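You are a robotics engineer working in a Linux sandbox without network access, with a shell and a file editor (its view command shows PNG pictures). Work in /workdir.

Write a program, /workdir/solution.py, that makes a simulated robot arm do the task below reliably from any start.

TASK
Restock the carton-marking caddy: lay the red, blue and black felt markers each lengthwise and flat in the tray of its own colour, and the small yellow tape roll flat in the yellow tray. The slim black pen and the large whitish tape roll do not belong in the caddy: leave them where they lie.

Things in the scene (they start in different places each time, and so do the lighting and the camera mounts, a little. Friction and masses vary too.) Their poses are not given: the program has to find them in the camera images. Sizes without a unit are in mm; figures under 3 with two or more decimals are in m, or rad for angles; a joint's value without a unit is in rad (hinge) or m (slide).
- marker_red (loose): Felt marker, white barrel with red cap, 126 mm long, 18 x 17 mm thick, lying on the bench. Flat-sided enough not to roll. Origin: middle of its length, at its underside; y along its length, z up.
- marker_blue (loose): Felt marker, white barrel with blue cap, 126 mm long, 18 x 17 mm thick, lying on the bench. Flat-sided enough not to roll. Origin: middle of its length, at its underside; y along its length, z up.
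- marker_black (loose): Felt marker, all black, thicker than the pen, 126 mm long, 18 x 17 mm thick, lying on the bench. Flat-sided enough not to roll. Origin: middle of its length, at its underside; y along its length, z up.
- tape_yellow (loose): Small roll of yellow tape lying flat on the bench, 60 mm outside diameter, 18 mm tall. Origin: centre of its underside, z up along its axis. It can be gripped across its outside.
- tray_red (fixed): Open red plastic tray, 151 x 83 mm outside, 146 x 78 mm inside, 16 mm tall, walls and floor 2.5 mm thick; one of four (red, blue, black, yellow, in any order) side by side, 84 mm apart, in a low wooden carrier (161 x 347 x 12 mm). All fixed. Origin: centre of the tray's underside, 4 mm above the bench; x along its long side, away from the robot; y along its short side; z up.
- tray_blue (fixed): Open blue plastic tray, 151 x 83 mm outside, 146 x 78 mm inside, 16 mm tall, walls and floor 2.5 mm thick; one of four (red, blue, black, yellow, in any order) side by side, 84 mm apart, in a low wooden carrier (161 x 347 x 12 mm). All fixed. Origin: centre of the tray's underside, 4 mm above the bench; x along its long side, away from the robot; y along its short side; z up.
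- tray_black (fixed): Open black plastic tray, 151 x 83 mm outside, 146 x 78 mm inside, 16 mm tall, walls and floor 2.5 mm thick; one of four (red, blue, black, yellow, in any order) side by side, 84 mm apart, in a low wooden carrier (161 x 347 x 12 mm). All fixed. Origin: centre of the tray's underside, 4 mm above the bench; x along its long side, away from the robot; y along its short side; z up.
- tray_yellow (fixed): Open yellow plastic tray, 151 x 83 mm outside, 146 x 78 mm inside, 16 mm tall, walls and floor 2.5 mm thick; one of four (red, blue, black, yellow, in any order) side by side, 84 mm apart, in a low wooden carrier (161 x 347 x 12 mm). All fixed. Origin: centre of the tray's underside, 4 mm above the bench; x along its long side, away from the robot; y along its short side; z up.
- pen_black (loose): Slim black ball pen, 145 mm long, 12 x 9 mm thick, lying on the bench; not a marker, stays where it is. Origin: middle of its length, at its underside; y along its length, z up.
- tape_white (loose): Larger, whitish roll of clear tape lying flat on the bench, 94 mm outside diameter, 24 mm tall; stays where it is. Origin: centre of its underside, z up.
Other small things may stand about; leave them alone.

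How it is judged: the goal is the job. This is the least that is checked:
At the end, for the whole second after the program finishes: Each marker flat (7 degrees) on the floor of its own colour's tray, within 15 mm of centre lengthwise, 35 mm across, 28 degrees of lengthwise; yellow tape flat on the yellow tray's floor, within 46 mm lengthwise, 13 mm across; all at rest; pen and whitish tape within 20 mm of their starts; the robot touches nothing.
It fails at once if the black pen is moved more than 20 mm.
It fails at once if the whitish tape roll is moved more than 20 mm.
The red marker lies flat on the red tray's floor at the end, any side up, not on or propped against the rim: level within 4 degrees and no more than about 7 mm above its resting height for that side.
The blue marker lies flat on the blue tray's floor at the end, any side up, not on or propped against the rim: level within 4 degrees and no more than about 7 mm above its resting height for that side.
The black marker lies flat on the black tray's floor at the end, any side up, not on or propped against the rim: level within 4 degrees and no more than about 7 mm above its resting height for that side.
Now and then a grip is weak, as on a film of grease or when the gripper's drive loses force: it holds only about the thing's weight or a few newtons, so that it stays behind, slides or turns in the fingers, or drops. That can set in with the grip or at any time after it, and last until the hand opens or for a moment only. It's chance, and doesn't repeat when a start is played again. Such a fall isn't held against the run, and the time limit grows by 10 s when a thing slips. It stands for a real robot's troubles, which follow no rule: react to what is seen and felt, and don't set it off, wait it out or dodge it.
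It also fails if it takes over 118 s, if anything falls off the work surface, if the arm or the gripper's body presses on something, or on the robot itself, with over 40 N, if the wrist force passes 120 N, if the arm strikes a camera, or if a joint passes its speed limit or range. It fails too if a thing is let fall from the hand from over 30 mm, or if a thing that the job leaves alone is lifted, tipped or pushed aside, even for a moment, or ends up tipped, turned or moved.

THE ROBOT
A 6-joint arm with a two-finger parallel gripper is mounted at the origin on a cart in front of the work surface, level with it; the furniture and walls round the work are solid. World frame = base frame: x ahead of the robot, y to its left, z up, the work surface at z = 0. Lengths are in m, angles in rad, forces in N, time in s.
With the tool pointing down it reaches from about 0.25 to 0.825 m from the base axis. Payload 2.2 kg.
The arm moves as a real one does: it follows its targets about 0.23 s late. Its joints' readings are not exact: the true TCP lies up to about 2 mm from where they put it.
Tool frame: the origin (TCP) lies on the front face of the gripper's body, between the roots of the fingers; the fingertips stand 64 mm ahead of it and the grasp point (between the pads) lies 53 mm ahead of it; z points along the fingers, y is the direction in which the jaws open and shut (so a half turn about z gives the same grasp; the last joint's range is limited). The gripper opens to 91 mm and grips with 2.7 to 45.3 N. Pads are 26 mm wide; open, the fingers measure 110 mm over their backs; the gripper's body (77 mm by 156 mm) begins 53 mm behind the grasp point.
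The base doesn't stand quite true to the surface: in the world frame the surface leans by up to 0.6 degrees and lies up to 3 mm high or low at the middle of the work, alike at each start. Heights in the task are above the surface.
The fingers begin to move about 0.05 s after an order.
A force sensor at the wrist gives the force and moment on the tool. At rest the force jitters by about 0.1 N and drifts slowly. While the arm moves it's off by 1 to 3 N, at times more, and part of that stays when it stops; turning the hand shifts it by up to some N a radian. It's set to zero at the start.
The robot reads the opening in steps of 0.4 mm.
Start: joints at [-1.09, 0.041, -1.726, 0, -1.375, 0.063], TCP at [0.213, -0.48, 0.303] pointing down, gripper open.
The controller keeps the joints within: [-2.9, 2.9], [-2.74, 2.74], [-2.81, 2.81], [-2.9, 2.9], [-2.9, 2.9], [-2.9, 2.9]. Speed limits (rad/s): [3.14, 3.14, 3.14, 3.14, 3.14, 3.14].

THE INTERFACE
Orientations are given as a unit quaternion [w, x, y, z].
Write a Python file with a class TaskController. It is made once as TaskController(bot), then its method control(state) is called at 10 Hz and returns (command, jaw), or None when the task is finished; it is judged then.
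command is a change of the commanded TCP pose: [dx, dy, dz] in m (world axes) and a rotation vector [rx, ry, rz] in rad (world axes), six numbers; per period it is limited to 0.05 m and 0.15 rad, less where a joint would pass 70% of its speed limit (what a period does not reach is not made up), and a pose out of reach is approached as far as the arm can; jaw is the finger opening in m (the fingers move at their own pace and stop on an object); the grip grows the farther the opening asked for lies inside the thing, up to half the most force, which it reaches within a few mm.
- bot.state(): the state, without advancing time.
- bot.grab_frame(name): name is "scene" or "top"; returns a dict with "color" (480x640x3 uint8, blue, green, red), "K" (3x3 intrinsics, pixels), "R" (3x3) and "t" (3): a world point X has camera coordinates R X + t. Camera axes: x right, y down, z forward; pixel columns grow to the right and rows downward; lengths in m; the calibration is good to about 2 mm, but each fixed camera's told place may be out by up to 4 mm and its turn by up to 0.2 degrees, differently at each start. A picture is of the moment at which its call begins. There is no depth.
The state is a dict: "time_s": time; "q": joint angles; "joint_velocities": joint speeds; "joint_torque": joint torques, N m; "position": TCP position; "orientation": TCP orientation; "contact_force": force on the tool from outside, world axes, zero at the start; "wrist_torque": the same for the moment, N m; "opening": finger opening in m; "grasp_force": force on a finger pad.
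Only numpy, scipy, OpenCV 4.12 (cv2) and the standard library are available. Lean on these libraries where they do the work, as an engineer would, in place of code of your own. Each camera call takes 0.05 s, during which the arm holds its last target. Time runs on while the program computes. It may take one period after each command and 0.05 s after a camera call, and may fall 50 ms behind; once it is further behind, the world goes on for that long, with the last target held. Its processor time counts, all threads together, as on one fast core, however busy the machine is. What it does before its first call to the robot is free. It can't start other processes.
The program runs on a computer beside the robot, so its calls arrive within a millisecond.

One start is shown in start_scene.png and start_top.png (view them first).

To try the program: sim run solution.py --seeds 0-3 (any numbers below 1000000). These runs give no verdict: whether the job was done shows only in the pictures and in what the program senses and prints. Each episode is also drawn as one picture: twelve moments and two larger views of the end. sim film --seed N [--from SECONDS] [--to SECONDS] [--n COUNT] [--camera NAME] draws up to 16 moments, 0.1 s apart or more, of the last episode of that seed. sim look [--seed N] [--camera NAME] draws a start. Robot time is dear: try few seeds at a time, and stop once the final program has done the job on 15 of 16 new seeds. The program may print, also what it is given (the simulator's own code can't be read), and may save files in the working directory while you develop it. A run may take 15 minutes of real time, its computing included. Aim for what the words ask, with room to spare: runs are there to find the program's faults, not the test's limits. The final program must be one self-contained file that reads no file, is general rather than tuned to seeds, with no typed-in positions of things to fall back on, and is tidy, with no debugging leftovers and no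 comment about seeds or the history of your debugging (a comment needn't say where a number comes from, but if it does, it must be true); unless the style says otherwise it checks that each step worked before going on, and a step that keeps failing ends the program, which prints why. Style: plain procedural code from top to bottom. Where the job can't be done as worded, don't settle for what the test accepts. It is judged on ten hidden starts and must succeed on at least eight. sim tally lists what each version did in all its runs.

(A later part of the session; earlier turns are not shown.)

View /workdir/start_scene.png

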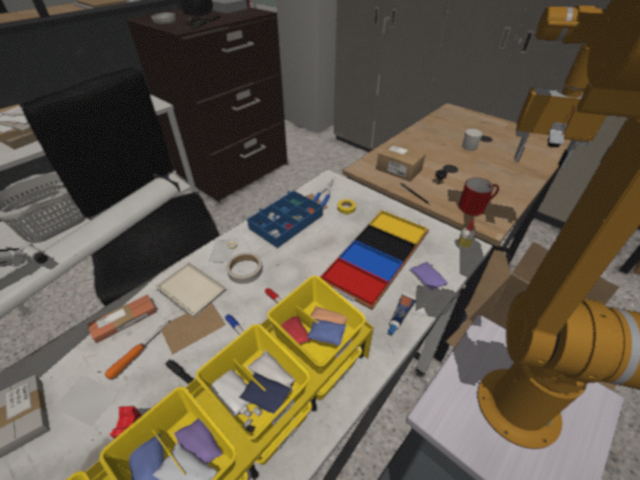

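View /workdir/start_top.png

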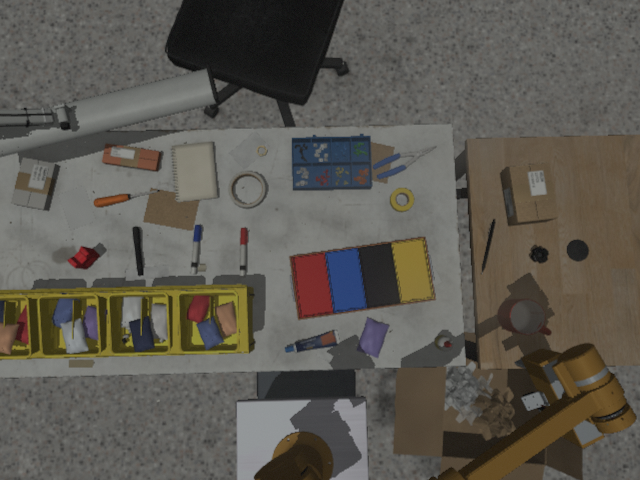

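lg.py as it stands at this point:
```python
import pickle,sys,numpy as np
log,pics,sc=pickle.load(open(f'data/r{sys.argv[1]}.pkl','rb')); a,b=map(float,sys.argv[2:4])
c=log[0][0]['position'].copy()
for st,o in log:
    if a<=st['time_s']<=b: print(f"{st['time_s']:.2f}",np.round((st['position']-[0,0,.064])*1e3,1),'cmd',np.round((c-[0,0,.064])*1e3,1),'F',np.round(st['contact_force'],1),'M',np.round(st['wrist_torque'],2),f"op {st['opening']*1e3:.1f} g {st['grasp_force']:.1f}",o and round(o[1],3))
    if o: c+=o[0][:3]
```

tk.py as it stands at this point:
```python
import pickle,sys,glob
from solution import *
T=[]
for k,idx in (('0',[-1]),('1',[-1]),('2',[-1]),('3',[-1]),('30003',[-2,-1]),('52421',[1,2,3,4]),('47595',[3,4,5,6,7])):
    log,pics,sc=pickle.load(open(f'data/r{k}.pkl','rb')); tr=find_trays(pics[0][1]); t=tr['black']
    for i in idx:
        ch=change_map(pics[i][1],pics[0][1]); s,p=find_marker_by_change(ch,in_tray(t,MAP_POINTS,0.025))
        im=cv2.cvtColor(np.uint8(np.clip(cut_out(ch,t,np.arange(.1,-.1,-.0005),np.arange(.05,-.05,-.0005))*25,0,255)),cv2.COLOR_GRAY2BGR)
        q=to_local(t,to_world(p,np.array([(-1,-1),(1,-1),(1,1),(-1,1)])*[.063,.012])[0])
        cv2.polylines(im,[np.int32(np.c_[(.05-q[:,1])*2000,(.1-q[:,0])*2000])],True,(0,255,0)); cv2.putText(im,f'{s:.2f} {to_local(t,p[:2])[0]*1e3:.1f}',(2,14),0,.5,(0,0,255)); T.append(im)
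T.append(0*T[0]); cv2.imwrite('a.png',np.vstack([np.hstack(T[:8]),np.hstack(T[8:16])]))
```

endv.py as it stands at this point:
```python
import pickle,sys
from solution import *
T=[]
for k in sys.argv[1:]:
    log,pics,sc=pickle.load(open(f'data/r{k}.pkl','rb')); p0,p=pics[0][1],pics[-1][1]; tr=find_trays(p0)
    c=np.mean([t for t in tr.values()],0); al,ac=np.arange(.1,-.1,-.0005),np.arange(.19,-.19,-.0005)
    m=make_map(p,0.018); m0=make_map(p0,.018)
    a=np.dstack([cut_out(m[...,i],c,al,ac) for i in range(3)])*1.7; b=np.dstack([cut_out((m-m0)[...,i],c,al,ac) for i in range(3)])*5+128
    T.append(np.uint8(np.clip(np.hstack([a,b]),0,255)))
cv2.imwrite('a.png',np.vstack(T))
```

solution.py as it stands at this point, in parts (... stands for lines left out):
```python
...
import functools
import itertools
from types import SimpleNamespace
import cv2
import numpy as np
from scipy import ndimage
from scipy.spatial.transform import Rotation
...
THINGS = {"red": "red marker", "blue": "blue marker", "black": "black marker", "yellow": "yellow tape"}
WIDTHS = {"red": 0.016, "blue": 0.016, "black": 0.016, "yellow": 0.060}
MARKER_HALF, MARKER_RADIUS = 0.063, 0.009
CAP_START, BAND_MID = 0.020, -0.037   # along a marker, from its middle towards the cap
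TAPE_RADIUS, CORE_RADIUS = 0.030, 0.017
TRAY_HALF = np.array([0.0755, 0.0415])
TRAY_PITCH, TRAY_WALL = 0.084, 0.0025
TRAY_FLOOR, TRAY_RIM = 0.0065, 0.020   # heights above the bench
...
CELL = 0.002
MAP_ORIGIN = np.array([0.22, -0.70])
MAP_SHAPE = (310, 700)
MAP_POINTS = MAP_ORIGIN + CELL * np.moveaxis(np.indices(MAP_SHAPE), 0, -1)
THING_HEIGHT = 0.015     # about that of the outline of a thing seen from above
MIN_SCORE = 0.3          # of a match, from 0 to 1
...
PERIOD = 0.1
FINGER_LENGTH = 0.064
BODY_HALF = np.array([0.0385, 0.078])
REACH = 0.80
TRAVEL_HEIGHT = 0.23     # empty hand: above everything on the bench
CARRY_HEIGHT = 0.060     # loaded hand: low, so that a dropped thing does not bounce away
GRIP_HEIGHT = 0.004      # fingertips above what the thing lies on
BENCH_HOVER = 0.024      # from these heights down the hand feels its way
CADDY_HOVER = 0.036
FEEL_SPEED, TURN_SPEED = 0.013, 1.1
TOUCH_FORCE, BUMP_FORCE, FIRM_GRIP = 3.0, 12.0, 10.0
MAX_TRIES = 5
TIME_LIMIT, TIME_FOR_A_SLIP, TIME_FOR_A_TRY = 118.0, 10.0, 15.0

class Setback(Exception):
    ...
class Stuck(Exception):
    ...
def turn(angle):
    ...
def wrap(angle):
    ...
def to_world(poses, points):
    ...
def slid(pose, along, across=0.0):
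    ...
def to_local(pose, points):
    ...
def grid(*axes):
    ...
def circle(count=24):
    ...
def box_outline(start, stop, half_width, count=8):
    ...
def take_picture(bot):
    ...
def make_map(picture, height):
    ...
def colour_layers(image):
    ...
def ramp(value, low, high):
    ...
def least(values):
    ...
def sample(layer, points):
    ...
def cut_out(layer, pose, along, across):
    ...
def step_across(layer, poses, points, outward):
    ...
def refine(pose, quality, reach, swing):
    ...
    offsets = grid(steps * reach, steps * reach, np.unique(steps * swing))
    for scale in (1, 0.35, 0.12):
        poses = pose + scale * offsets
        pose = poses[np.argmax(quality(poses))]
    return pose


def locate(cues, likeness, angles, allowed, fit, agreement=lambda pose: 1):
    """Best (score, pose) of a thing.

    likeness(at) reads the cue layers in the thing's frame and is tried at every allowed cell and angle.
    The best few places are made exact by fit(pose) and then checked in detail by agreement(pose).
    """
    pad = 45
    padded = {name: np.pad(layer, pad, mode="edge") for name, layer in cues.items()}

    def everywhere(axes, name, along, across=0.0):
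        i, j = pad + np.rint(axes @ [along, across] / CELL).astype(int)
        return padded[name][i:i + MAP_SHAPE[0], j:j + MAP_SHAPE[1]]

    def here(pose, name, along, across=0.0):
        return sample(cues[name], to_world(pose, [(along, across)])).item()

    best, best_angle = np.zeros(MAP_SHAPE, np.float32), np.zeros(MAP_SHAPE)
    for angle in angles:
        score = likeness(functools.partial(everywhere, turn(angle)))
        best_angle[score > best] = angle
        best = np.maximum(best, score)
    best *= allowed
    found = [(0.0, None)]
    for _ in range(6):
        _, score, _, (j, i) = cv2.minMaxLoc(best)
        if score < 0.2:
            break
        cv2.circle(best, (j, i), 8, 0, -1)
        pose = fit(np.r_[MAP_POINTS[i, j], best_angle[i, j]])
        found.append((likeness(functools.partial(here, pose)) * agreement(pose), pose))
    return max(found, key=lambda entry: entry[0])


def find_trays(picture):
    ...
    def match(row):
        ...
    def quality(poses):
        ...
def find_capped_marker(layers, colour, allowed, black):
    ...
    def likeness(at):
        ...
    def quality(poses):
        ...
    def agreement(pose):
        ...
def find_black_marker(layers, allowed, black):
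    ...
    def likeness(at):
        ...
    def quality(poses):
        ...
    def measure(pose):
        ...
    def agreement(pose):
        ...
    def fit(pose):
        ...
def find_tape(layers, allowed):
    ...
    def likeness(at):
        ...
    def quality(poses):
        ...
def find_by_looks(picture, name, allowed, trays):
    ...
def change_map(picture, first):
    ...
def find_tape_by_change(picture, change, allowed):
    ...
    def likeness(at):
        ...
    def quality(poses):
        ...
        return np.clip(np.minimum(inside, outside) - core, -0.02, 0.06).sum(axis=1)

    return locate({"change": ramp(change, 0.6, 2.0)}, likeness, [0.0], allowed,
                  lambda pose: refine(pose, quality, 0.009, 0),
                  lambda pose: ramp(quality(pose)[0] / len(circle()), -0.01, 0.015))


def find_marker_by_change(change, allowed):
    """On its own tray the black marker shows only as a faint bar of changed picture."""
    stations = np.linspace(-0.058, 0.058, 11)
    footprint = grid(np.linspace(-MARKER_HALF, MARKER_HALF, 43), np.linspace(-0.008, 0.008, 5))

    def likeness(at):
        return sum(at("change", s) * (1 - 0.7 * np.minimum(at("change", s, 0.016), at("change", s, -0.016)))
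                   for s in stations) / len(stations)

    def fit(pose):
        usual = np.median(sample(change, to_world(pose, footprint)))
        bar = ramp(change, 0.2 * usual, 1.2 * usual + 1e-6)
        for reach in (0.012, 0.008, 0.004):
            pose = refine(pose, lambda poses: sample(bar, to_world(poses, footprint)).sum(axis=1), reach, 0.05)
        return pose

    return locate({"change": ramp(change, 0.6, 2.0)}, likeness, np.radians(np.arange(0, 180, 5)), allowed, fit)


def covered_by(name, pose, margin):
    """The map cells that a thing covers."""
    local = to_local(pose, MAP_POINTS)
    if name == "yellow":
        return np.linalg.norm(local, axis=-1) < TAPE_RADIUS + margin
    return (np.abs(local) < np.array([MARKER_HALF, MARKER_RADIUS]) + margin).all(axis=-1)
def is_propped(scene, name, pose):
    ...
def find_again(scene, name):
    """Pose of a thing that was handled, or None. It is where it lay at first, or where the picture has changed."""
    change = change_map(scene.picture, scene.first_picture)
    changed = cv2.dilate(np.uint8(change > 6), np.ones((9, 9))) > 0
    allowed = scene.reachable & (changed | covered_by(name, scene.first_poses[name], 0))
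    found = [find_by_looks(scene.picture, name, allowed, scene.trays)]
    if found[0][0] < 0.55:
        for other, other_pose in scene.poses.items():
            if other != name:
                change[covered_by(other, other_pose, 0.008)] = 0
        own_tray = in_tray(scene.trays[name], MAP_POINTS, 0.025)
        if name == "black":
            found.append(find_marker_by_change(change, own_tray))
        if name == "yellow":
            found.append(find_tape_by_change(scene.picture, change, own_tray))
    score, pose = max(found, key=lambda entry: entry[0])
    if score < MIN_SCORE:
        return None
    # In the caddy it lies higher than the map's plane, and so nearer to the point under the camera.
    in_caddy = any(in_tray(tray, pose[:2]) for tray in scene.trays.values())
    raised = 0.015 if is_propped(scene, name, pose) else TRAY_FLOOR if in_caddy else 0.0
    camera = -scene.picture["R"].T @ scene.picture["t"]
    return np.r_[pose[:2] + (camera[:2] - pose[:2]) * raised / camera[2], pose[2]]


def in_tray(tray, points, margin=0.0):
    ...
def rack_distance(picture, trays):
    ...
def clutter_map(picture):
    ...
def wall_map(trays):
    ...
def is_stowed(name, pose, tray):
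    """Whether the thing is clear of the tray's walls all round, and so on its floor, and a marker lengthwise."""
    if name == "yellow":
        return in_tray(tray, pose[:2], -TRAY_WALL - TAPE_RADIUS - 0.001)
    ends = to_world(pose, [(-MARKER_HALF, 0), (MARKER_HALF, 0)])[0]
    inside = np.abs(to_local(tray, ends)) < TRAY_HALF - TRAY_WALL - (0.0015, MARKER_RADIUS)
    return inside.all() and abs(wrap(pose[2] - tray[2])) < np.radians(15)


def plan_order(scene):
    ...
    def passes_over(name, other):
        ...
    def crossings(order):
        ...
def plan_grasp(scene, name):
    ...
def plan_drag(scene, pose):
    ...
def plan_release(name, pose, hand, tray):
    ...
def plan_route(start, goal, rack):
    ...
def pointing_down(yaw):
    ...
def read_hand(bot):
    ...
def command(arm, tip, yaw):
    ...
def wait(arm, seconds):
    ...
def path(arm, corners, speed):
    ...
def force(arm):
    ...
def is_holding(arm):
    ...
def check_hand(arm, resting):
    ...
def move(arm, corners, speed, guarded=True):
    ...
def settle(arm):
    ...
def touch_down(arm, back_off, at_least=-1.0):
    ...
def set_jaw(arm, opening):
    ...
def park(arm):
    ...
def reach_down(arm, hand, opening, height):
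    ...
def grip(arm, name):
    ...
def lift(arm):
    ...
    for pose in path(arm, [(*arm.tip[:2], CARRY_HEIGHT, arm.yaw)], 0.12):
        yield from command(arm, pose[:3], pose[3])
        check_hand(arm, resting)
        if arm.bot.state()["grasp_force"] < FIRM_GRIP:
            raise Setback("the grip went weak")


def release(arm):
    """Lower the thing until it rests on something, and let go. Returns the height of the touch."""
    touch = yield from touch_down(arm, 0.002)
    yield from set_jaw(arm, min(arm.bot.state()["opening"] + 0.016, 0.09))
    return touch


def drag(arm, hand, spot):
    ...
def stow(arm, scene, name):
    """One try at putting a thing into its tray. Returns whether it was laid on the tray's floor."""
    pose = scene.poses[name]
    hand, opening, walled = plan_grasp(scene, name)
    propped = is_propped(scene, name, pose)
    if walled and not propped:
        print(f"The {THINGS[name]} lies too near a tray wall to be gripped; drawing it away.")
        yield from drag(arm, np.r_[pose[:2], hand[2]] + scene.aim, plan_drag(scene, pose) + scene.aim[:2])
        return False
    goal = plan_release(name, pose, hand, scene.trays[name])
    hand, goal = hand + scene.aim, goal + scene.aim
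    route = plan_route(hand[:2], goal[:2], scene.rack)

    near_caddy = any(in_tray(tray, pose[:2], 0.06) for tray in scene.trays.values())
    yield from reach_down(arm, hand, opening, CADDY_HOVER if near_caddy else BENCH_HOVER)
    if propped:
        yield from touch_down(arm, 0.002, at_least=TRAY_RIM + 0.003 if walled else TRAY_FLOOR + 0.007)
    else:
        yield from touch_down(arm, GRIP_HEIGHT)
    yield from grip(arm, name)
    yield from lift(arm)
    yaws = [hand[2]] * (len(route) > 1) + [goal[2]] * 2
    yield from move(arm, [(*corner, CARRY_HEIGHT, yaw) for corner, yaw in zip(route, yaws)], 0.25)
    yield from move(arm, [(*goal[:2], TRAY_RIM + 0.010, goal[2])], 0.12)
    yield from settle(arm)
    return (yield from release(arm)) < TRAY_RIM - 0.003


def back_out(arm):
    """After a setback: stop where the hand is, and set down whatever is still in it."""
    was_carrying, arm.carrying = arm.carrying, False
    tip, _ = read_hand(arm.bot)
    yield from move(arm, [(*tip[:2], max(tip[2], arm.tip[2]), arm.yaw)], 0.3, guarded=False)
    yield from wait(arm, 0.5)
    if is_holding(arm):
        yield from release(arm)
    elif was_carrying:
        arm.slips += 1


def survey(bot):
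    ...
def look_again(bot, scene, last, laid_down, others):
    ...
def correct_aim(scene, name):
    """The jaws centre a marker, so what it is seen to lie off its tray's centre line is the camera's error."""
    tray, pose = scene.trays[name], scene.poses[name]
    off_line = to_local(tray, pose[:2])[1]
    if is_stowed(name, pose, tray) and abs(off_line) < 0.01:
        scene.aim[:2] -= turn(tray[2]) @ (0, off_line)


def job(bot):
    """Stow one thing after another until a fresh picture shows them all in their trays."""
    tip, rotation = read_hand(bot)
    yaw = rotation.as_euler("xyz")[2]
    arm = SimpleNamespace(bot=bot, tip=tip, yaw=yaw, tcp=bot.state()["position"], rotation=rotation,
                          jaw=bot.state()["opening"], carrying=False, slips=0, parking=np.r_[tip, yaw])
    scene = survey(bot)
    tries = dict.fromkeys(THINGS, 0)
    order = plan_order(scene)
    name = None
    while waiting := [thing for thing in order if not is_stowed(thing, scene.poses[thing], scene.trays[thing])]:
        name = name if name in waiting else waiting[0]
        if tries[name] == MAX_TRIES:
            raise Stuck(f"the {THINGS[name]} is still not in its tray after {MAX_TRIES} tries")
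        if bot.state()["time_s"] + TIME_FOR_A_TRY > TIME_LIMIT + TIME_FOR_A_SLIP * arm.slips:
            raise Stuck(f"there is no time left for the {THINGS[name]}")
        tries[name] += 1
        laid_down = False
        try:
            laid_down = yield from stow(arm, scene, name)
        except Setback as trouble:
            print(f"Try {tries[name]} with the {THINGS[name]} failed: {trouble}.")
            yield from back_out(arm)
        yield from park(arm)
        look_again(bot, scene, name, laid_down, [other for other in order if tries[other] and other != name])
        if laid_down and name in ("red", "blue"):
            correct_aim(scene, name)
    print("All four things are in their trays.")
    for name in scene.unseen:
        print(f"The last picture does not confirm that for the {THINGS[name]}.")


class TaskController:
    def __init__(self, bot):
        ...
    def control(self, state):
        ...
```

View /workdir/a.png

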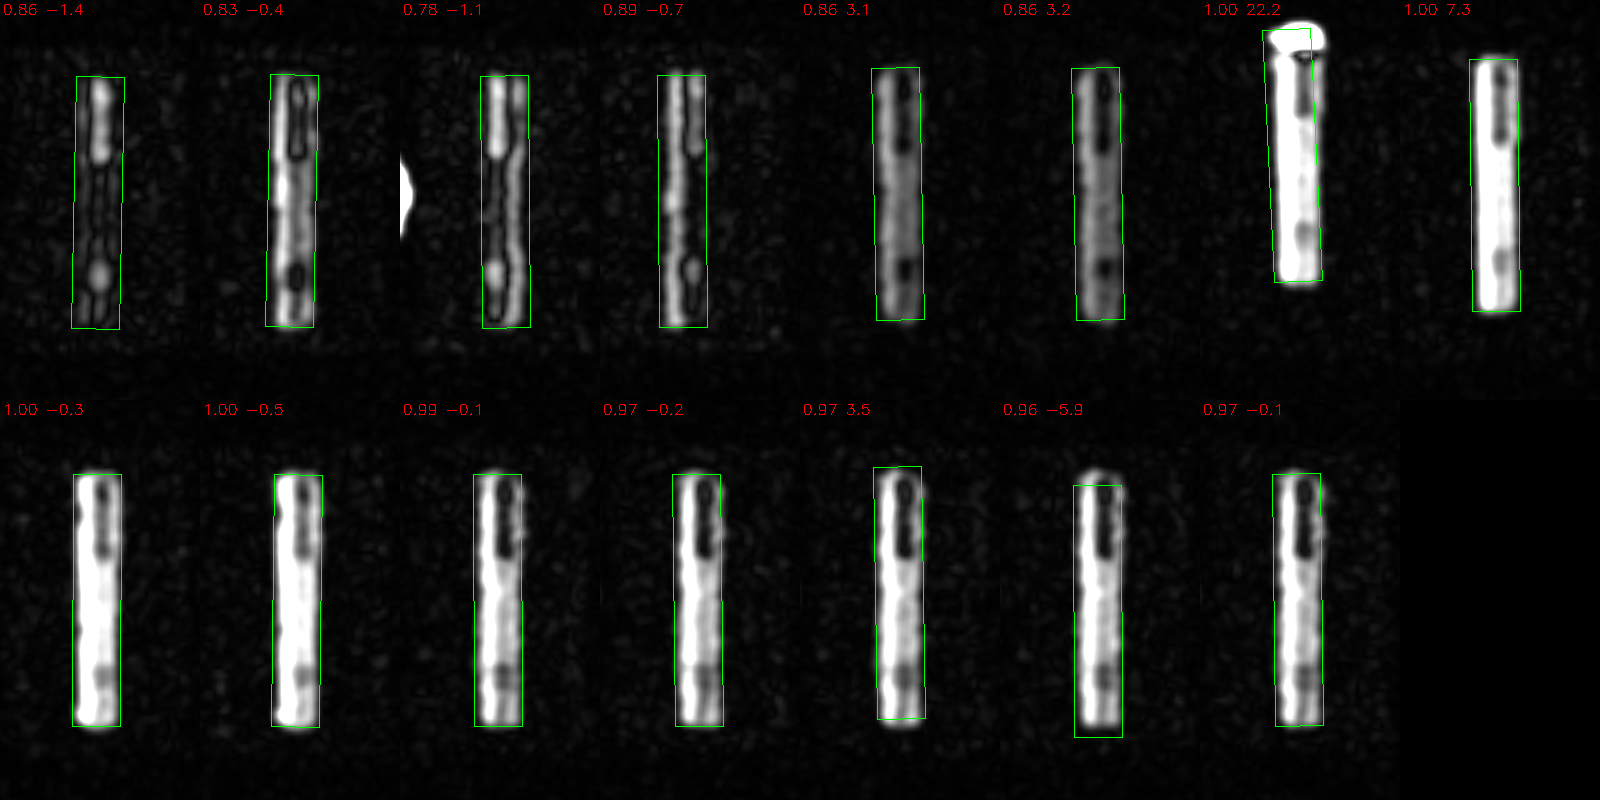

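```bash
cd /workdir; python3 - <<'E'
s=open('solution.py').read()
def rep(a,b):
    global s
    assert s.count(a)==1,a
    s=s.replace(a,b)
rep("agreement=lambda pose: 1):","agreement=lambda pose: 1, places=6):")
rep("for _ in range(6):","for _ in range(places):")
rep("np.radians(np.arange(0, 180, 5)), allowed, fit)\n\n\ndef covered","np.radians(np.arange(0, 180, 5)), allowed, fit, places=1)\n\n\ndef covered")
rep('''    return locate({"change": ramp(change, 0.6, 2.0)}, likeness, np.radians(np.arange(0, 180, 5)), allowed, fit, places=1)''','''    angles = np.radians(np.arange(0, 180, 5))
    return locate({"change": ramp(change, 0.6, 2.0)}, likeness, angles, allowed, fit, places=1)''')
open('solution.py','w').write(s)
E
sed -i 's/; T.append(im)$/; T.append(im); print(k,i,round(s,2),(to_local(t,p[:2])*1e3).round(1),np.degrees(wrap(p[2]-t[2])).round(1))/' tk.py; python3 tk.py;  awk 'length>120' solution.py; sim run solution.py --seeds 1000-1003
```

```text
0 -1 0.75 [-1.1  2.5] 0.8
1 -1 0.79 [-1.3  3.2] -0.1
2 -1 0.76 [-1.1 -3.1] 0.1
3 -1 0.84 [0.6 8.7] 0.2
30003 -2 0.81 [3.  0.7] 0.6
30003 -1 0.8 [3.1 0.7] 0.4
52421 1 1.0 [23.   2.1] 1.0
52421 2 1.0 [7.3 2.5] 0.8
52421 3 1.0 [-0.1  1.5] -0.3
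52421 4 1.0 [-0.4  1.6] -0.7
47595 3 0.98 [0.2 0.8] 0.1
47595 4 0.91 [0.3 0.5] -0.3
47595 5 0.93 [0.3 0.5] -0.1
47595 6 0.94 [0.3 0.5] -0.2
47595 7 0.97 [-0.1  1. ] 0.6
seed 1000: ran (71.96 s, 2.16 s of it while the program computed)
  peaks (forces smoothed over 0.04 s; joint_speed as a share of its limit): {'wrist_N': 21.61, 'joint_speed': 0.42}
  printed:
    All four things are in their trays.
seed 1001: ran (73.88 s, 2.18 s of it while the program computed)
  peaks (forces smoothed over 0.04 s; joint_speed as a share of its limit): {'wrist_N': 22.78, 'joint_speed': 0.39}
  printed:
    All four things are in their trays.
seed 1002: ran (85.2 s, 2.7 s of it while the program computed)
  peaks (forces smoothed over 0.04 s; joint_speed as a share of its limit): {'wrist_N': 22.53, 'joint_speed': 0.38}
  printed:
    All four things are in their trays.
seed 1003: ran (69.57 s, 2.47 s of it while the program computed)
  peaks (forces smoothed over 0.04 s; joint_speed as a share of its limit): {'wrist_N': 21.18, 'joint_speed': 0.41}
  printed:
    All four things are in their trays.
seed 1000 drawn, picture: /workdir/pics/film_27_1000.png
seed 1001 drawn, picture: /workdir/pics/film_27_1001.png
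seed 1002 drawn, picture: /workdir/pics/film_27_1002.png
seed 1003 drawn, picture: /workdir/pics/film_27_1003.png
4 run
```

```bash
cd /workdir; cat > ends.py <<'E'
import cv2,sys,glob,numpy as np,os
T=[]
for s in sys.argv[1:]:
    f=max(glob.glob(f'pics/film_*_{s}.png'),key=os.path.getmtime); im=cv2.imread(f)[675:]
    a=cv2.resize(im[130:330,90:530],None,fx=2,fy=2,interpolation=cv2.INTER_CUBIC); b=cv2.resize(im[170:303,870:1040],(511,400),interpolation=cv2.INTER_CUBIC)
    t=np.hstack([a,b]); cv2.putText(t,s,(5,25),0,.8,(0,0,255),2); T.append(t)
cv2.imwrite('a.png',np.vstack(T))
E
python3 ends.py 1000 1001 1002 1003
```

View /workdir/a.png

View /workdir/pics/film_27_1002.png

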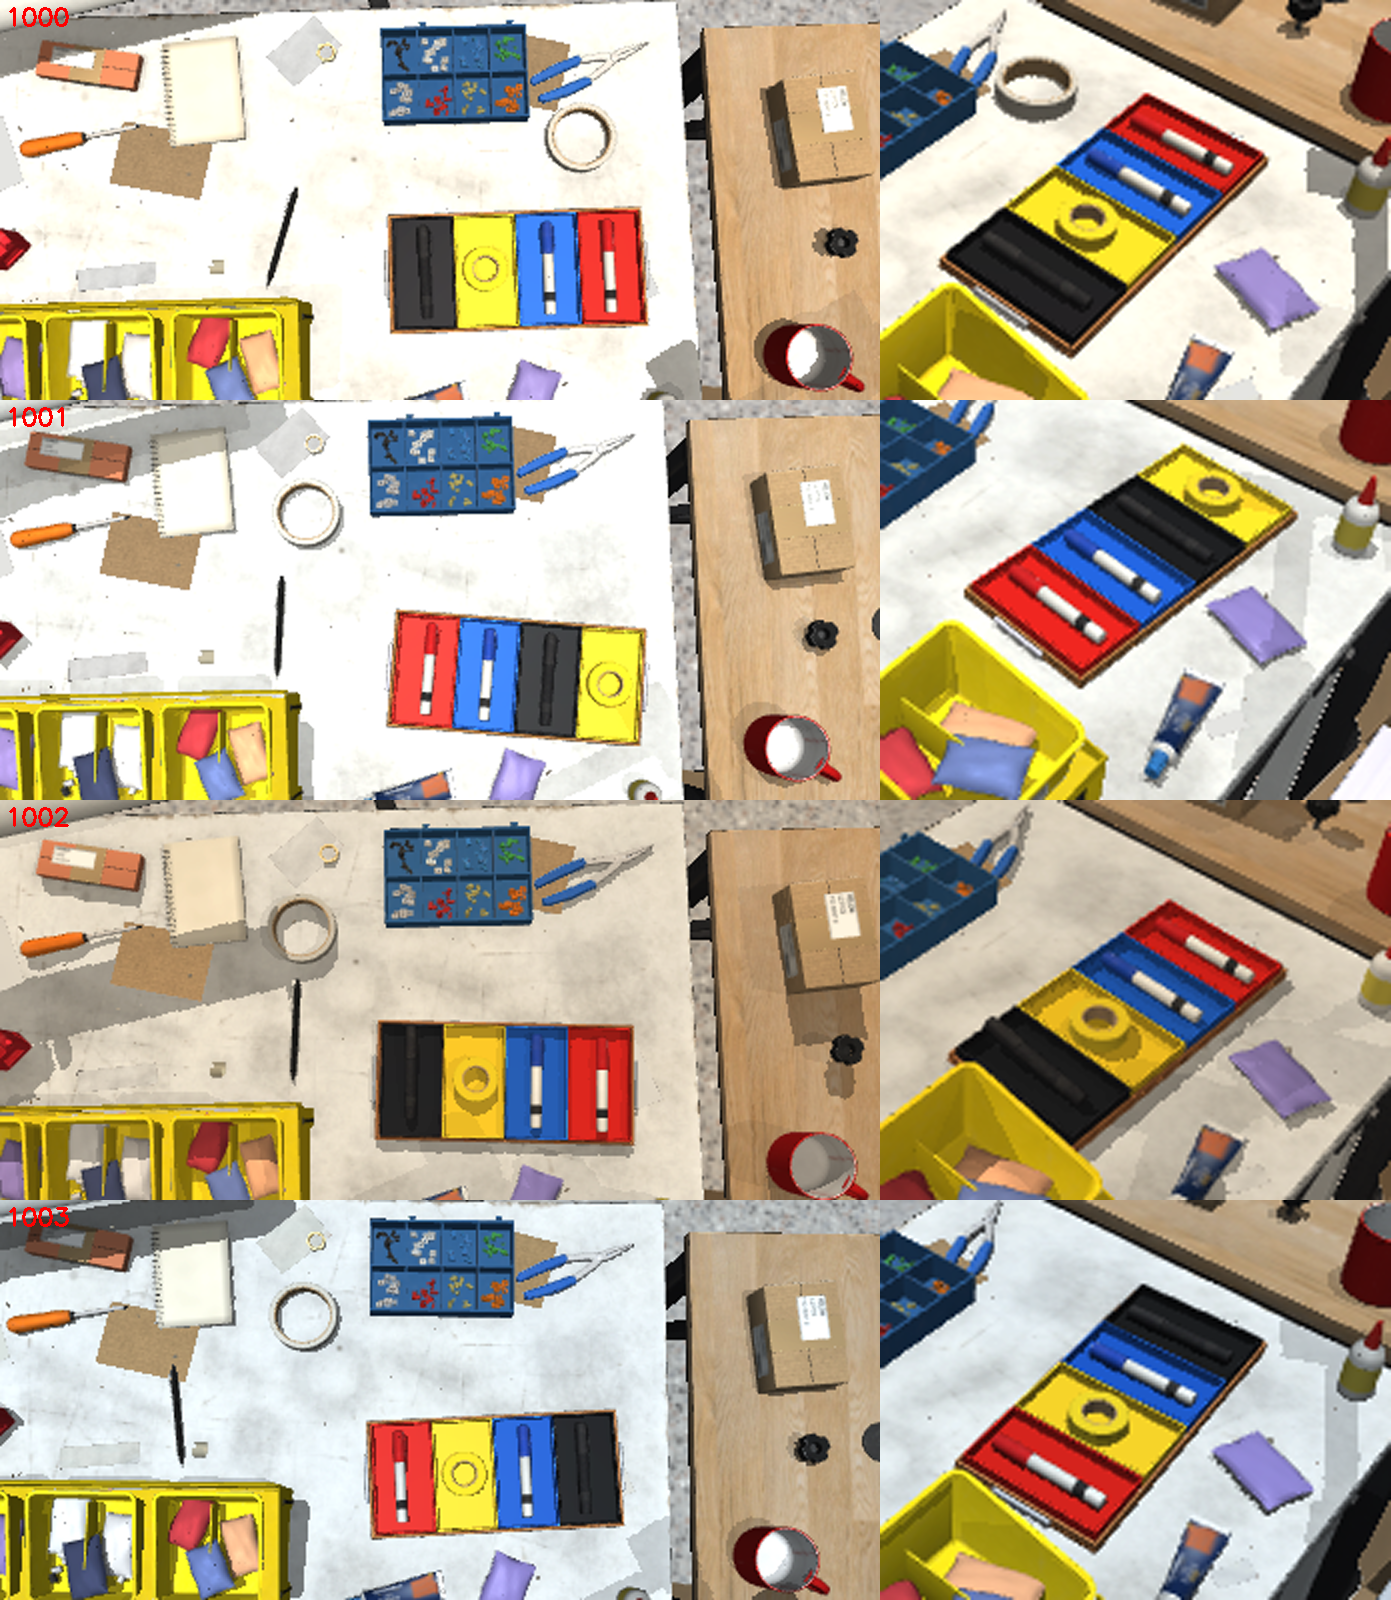

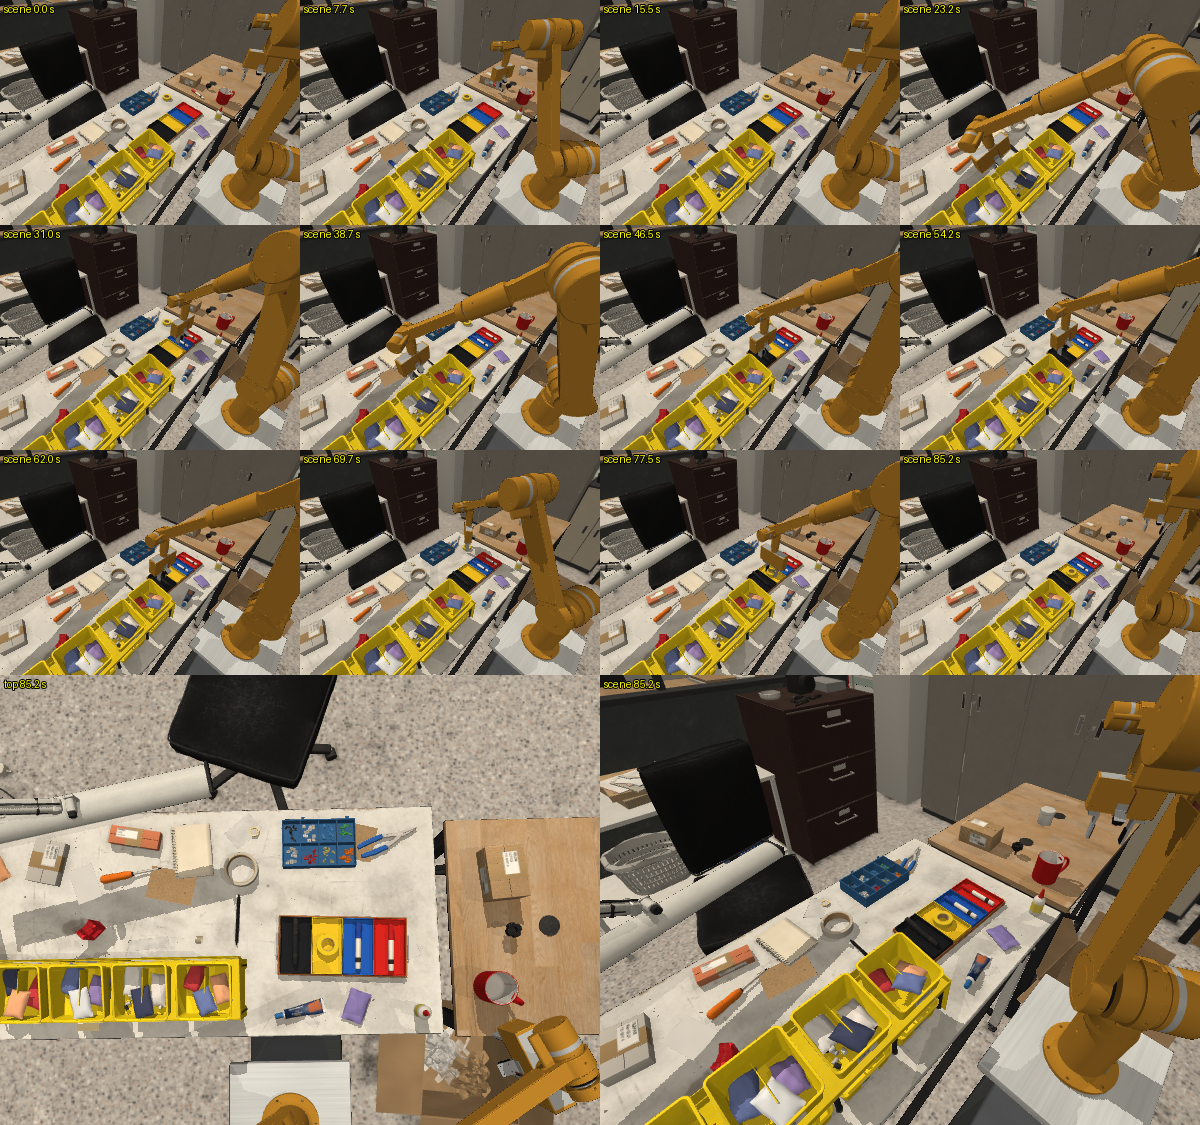

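```bash
cd /workdir; cat solution.py trace.py devtail.py > dev.py; sim run dev.py --seeds 1002-1002 | tee out.txt; L=$(awk '/ log /{print $2}' out.txt); cat > tk2.py <<E
import pickle
from solution import *
T=[]
for k,idx in (('$L',[3,4]),('0',[-1]),('1',[-1]),('2',[-1]),('3',[-1]),('30003',[-1]),('52421',[1,2,3]),('47595',[7]),('36677',[-1])):
    log,pics,sc=pickle.load(open(f'data/r{k}.pkl','rb')); t=find_trays(pics[0][1])['black']
    for i in idx:
        m=make_map(pics[i][1],.015).mean(2); a=cut_out(m,t,np.arange(.1,-.1,-.0005),np.arange(.03,-.03,-.0005)); T.append(np.uint8(np.clip((a-np.median(a))*12+128,0,255)))
cv2.imwrite('a.png',np.hstack(T))
E
python3 tk2.py
```

View /workdir/a.png

```text
seed 1002: ran (86.42 s, 3.37 s of it while the program computed)
  peaks (forces smoothed over 0.04 s; joint_speed as a share of its limit): {'wrist_N': 23.23, 'joint_speed': 0.38}
  printed:
       touch [ 0.514 -0.489] 0.8 t 6.5
       touch [ 0.456 -0.277] 6.6 t 13.0
        red [ 1.4 -1.7]
       touch [0.526 0.361] -4.2 t 23.1
       touch [ 0.459 -0.192] 10.1 t 31.2
        blue [ 2.3 -1.3]
        red [ 1.4 -1.9]
       touch [0.531 0.244] -3.2 t 41.3
       touch [ 0.462 -0.022] 9.1 t 48.2
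        black [-2.8  0.1]
        red [ 1.4 -1.7]
        blue [ 2.3 -1.3]
       touch [ 0.644 -0.286] 1.2 t 59.1
       touch [ 0.458 -0.106] 7.4 t 65.8
        yellow [ 2.5 -2.3]
        red [ 1.4 -1.7]
        blue [ 2.3 -1.3]
        black [-8.8 -0.1]
       touch [ 0.449 -0.022] 4.9 t 77.3
       touch [ 0.458 -0.022] 20.0 t 81.2
        black [ 0.2 -2.2]
        red [ 1.4 -1.9]
        blue [ 2.3 -1.3]
        yellow [ 2.5 -2.3]
    All four things are in their trays.
    log 92785
seed 1002 drawn, picture: /workdir/pics/film_28_1002.png
1 run
```

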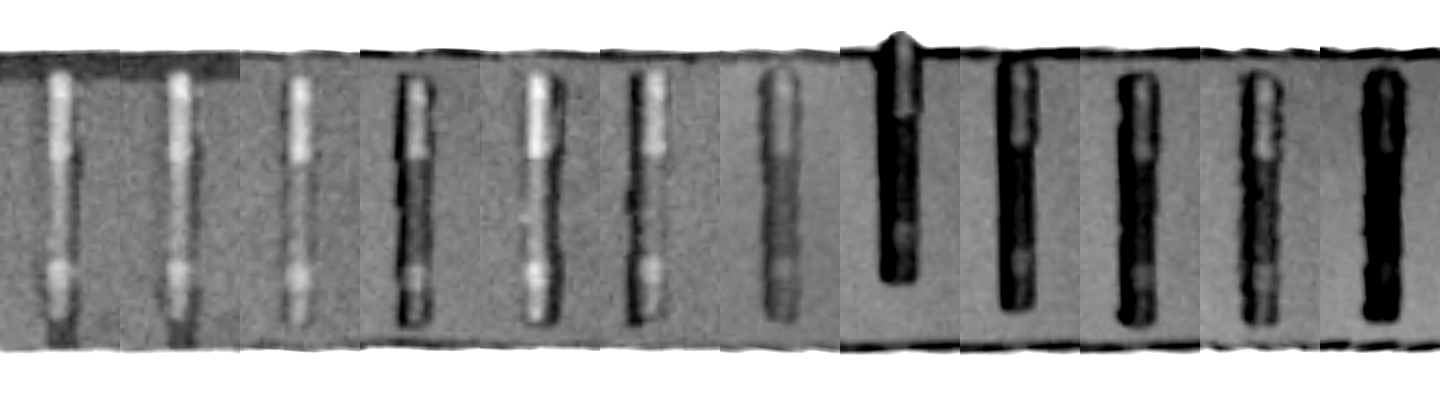

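```bash
cd /workdir; python3 lg.py 92785 11.3 12.9 | cut -c1-140; python3 - <<'E'
s=open('solution.py').read()
def rep(a,b):
    global s
    assert s.count(a)==1,a
    s=s.replace(a,b)
def between(a,b,new):
    global s
    i=s.index(a); j=s.index(b,i); s=s[:i]+new+s[j:]
rep("def find_marker_by_change(change, allowed):",'''def align_black_marker(picture, pose):
    """Set the marker's place along its axis by its cap and band, which are a little lighter than its barrel.

    Unlike the outline of the bar, these are not moved by the marker's own shadow.
    """
    image = make_map(picture, THING_HEIGHT).mean(axis=2)
    along = np.linspace(-0.052, 0.044, 49)
    pattern = np.maximum(ramp(along - CAP_START, -0.002, 0.002), ramp(-np.abs(along - BAND_MID), -0.007, -0.003))
    poses = np.array([slid(pose + (0, 0, flip), *shift) for flip in (0, np.pi)
                      for shift in grid(np.linspace(-0.016, 0.016, 33), np.linspace(-0.006, 0.006, 7))])
    profiles = sample(image, to_world(poses, grid(along, (-0.002, 0, 0.002)))).reshape(len(poses), -1, 3).mean(axis=2)
    profiles -= profiles.mean(axis=1, keepdims=True)
    pattern -= pattern.mean()
    match = profiles @ pattern / (np.linalg.norm(profiles, axis=1) * np.linalg.norm(pattern) + 1e-9)
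    return poses[np.argmax(match)] if match.max() > 0.75 else pose


def find_marker_by_change(change, allowed):''')
rep('''    # In the caddy it lies higher''','''    if name == "black" and in_tray(scene.trays[name], pose[:2]):
        pose = align_black_marker(scene.picture, pose)
    # In the caddy it lies higher''')
between("def release(arm):","def drag(",'''def let_go(arm):
    yield from set_jaw(arm, min(arm.bot.state()["opening"] + 0.016, 0.09))


def lay_down(arm, name, goal):
    """Lower the thing to the tray's floor and let go. If it meets the rim, try a little to either side.

    Returns whether the floor was felt.
    """
    # The hand's x axis lies along a marker and across the tape's tray: the way in which each has least room.
    for shift in (0, -0.008, 0.008, -0.016, 0.016, 0):
        yield from move(arm, [(*slid(goal, shift)[:2], TRAY_RIM + 0.010, goal[2])], 0.12)
        yield from settle(arm)
        on_floor = (yield from touch_down(arm, 0.002)) < TRAY_RIM - 0.003
        if on_floor:
            break
        print(f"The {THINGS[name]} met the rim of its tray.")
    yield from let_go(arm)
    return on_floor


''')
between("    yield from move(arm, [(*goal[:2], TRAY_RIM + 0.010","def back_out(",'''    return (yield from lay_down(arm, name, goal))


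''')
rep('''        yield from release(arm)
''','''        yield from touch_down(arm, 0.002)
        yield from let_go(arm)
''')
rep('''        if laid_down and name in ("red", "blue"):
            correct_aim(scene, name)
''','''        if not is_stowed(name, scene.poses[name], scene.trays[name]):
            print(f"The {THINGS[name]} does not lie properly in its tray yet.")
        elif laid_down and name in ("red", "blue"):
            correct_aim(scene, name)
''')
rep("    if is_stowed(name, pose, tray) and abs(off_line) < 0.01:","    if abs(off_line) < 0.01:")
open('solution.py','w').write(s)
E
cat > tk3.py <<'E'
import pickle,solution
from solution import *
for k,idx in (('92785',[3,4,5]),('0',[-1]),('1',[-1]),('2',[-1]),('3',[-1]),('30003',[-2,-1]),('52421',[1,2,3,4]),('47595',[3,6,7]),('36677',[-1]),('52422',[1,2])):
    log,pics,sc=pickle.load(open(f'data/r{k}.pkl','rb')); t=find_trays(pics[0][1])['black']
    for i in idx:
        s,p=find_marker_by_change(change_map(pics[i][1],pics[0][1]),in_tray(t,MAP_POINTS,0.025)); q=align_black_marker(pics[i][1],p)
        print(k,i,(to_local(t,p[:2])*1e3).round(1),(to_local(t,q[:2])*1e3).round(1),'same' if q is p else '')
E
python3 tk3.py
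```

```text
11.38 [ 455.9 -277.8   10.4] cmd [ 455.8 -277.4    6.6] F [-0.5  0.9  0.6] M [0.03 0.   0.01] op 14.9 g 1.8 0.0
11.48 [ 455.9 -277.8    9.1] cmd [ 455.8 -277.4    5.3] F [-0.1  1.5  0.4] M [0.02 0.   0.01] op 14.9 g 1.8 0.0
11.58 [ 455.9 -277.8    7.7] cmd [ 455.8 -277.4    4. ] F [-0.1  1.1  0.4] M [ 0.03 -0.01  0.01] op 14.9 g 1.8 0.0
11.68 [ 456.  -277.8    6.6] cmd [ 455.8 -277.4    2.7] F [-1.2  1.2  4.5] M [-0.01  0.04  0.02] op 14.9 g 3.6 0.0
11.78 [ 456.5 -278.1    6.6] cmd [ 455.8 -277.4    8.6] F [-0.9  1.3 11.6] M [-0.09  0.06 -0.01] op 14.9 g 6.0 0.0
11.88 [ 456.5 -278.1    6.5] cmd [ 455.8 -277.4    8.6] F [-0.8  1.4 11.7] M [-0.08  0.04 -0.01] op 14.9 g 6.1 0.0
11.98 [ 456.5 -278.1    6.5] cmd [ 455.8 -277.4    8.6] F [-0.6  1.5 11.7] M [-0.08  0.04 -0.  ] op 14.9 g 6.1 0.0
12.08 [ 456.5 -278.1    6.5] cmd [ 455.8 -277.4    8.6] F [-0.7  1.2 11.7] M [-0.09  0.05 -0.  ] op 14.9 g 6.1 0.0
12.18 [ 456.5 -278.1    6.5] cmd [ 455.8 -277.4    8.6] F [-0.8  1.4 11.7] M [-0.09  0.05 -0.  ] op 14.9 g 6.1 0.0
12.28 [ 456.5 -278.1    6.5] cmd [ 455.8 -277.4    8.6] F [-0.9  1.4 11.8] M [-0.09  0.05 -0.01] op 14.9 g 6.1 0.0
12.38 [ 456.5 -278.1    6.5] cmd [ 455.8 -277.4    8.6] F [-0.8  1.4 11.8] M [-0.1   0.05  0.  ] op 14.9 g 6.1 0.0
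12.48 [ 456.5 -278.1    6.6] cmd [ 455.8 -277.4    8.6] F [0.  1.1 8. ] M [-0.11 -0.08  0.01] op 14.9 g 4.1 0.0
12.58 [ 456.5 -278.1    6.6] cmd [ 455.8 -277.4    8.6] F [0. 1. 8.] M [-0.11 -0.08  0.01] op 14.9 g 4.1 0.0
12.68 [ 456.5 -278.1    6.6] cmd [ 455.8 -277.4    8.6] F [0.2 0.9 8. ] M [-0.11 -0.09 -0.  ] op 14.9 g 4.1 0.0
12.78 [ 456.5 -278.1    6.6] cmd [ 455.8 -277.4    8.6] F [-0.   1.   8.1] M [-0.12 -0.09  0.01] op 14.9 g 4.1 0.0
12.88 [ 456.5 -278.1    6.6] cmd [ 455.8 -277.4    8.6] F [0.1 0.9 8. ] M [-0.11 -0.07  0.  ] op 14.9 g 4.1 0.0
92785 3 [-2.5  0.2] [ 1.6 -5.7] 
92785 4 [-8.6  0. ] [ 0.5 -3.9] 
92785 5 [ 0.5 -2.1] [ 9.5 -0.1] 
0 -1 [-1.1  2.5] [-1.  -3.5] 
1 -1 [-1.3  3.2] [-1.3  5.2] 
2 -1 [-1.1 -3.1] [0.9 2.9] 
3 -1 [0.6 8.7] [1.6 2.7] 
30003 -2 [3.  0.7] [2.  0.6] 
30003 -1 [3.1 0.7] [3.1 2.7] 
52421 1 [23.   2.1] [21.  -1.9] 
52421 2 [7.3 2.5] [ 7.3 -1.5] 
52421 3 [-0.1  1.5] [-1.1  1.5] 
52421 4 [-0.4  1.6] [-0.4  1.6] 
47595 3 [0.2 0.8] [-0.8 -3.2] 
47595 6 [0.3 0.5] [-0.7 -3.5] 
47595 7 [-0.1  1. ] [-1. -5.] 
36677 -1 [ 2.1 -1.3] [ 2.1 -1.3] 
52422 1 [2.3 1.9] [ 2.3 -0.1] 
52422 2 [2.9 2.1] [3.  4.1]
```

```bash
cd /workdir; python3 - <<'E'
s=open('solution.py').read()
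def rep(a,b):
    global s
    assert s.count(a)==1,a
    s=s.replace(a,b)
rep("    return poses[np.argmax(match)] if match.max() > 0.75 else pose","    return slid(pose, to_local(pose, poses[np.argmax(match), :2])[0]) if match.max() > 0.75 else pose")
rep("TRAY_WALL - (0.0015, MARKER_RADIUS)","TRAY_WALL - (0.0025, MARKER_RADIUS)")
rep("(yield from touch_down(arm, 0.002)) <","(yield from touch_down(arm, RELEASE_HEIGHT)) <")
rep("        yield from touch_down(arm, 0.002)\n        yield from let_go","        yield from touch_down(arm, RELEASE_HEIGHT)\n        yield from let_go")
rep("BENCH_HOVER = 0.024 ","RELEASE_HEIGHT = 0.003   # above the touch: fingers that press on the floor jam as they open\nBENCH_HOVER = 0.024 ")
open('solution.py','w').write(s)
E
mk(){ (cat solution.py; echo "FAULTS=$2"; cat inject.py trace.py devtail.py) > $1; }
mk f1.py "{'black':('black',0.014,0,0),'yellow':('yellow',0,0.015,0)}"; sim run f1.py --seeds 1002-1002
```

```text
seed 1002: ran (88.08 s, 2.93 s of it while the program computed)
  peaks (forces smoothed over 0.04 s; joint_speed as a share of its limit): {'wrist_N': 15.18, 'joint_speed': 0.38}
  printed:
       touch [ 0.514 -0.489] 0.8 t 6.5
       touch [ 0.456 -0.277] 10.7 t 12.2
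        red [-1.8 -2.2]
       touch [0.526 0.362] -4.2 t 22.4
    Try 1 with the blue marker failed: the grip went weak.
       touch [0.526 0.361] -4.3 t 25.5
        blue [ 45.8 551.7]
        red [-1.8 -2.2]
    The blue marker does not lie properly in its tray yet.
       touch [0.526 0.359] -4.1 t 37.1
       touch [ 0.459 -0.191] 14.4 t 44.2
        blue [2.1 0.9]
        red [-1.8 -2.4]
    INJECT black ('black', 0.014, 0, 0)
       touch [0.531 0.242] -3.2 t 54.2
       touch [ 0.476 -0.025] 21.3 t 59.5
    The black marker met the rim of its tray.
       touch [ 0.468 -0.024] 9.4 t 62.5
        black [ 7.2 -1.6]
        red [-1.8 -2.2]
        blue [3.3 0.7]
    INJECT yellow ('yellow', 0, 0.015, 0)
       touch [ 0.644 -0.288] 1.2 t 73.3
       touch [ 0.459 -0.093] 19.8 t 78.3
    The yellow tape met the rim of its tray.
       touch [ 0.459 -0.101] 7.9 t 81.5
        yellow [1.9 4. ]
        red [-1.8 -2.4]
        blue [ 2.1 -0.9]
        black [ 6.6 -3.5]
    All four things are in their trays.
    log 92786
seed 1002 drawn, picture: /workdir/pics/film_29_1002.png
1 run
```

```bash
cd /workdir; sed -i 's/for shift in (0, -0.008, 0.008, -0.016, 0.016, 0):/for shift in (0, -0.01, 0.01, -0.02, 0.02, 0):/' solution.py; awk 'length>120' solution.py; python3 -m pyflakes solution.py 2>&1 | head; sim run solution.py --seeds 2000-2003 | grep -v drawn; python3 ends.py 2000 2001 2002 2003
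```

View /workdir/a.png

```text
seed 2000: ran (98.68 s, 3.28 s of it while the program computed)
  peaks (forces smoothed over 0.04 s; joint_speed as a share of its limit): {'wrist_N': 21.79, 'joint_speed': 0.41}
  printed:
    Try 1 with the black marker failed: the grip went weak.
    The black marker does not lie properly in its tray yet.
    Try 2 with the black marker failed: the grip went weak.
    The black marker does not lie properly in its tray yet.
    All four things are in their trays.
seed 2001: ran (71.27 s, 2.67 s of it while the program computed)
  peaks (forces smoothed over 0.04 s; joint_speed as a share of its limit): {'wrist_N': 22.7, 'joint_speed': 0.39}
  printed:
    All four things are in their trays.
seed 2002: ran (69.98 s, 2.48 s of it while the program computed)
  peaks (forces smoothed over 0.04 s; joint_speed as a share of its limit): {'wrist_N': 19.4, 'joint_speed': 0.4}
  printed:
    All four things are in their trays.
seed 2003: ran (68.67 s, 2.77 s of it while the program computed)
  peaks (forces smoothed over 0.04 s; joint_speed as a share of its limit): {'wrist_N': 19.28, 'joint_speed': 0.38}
  printed:
    All four things are in their trays.
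4 run
```

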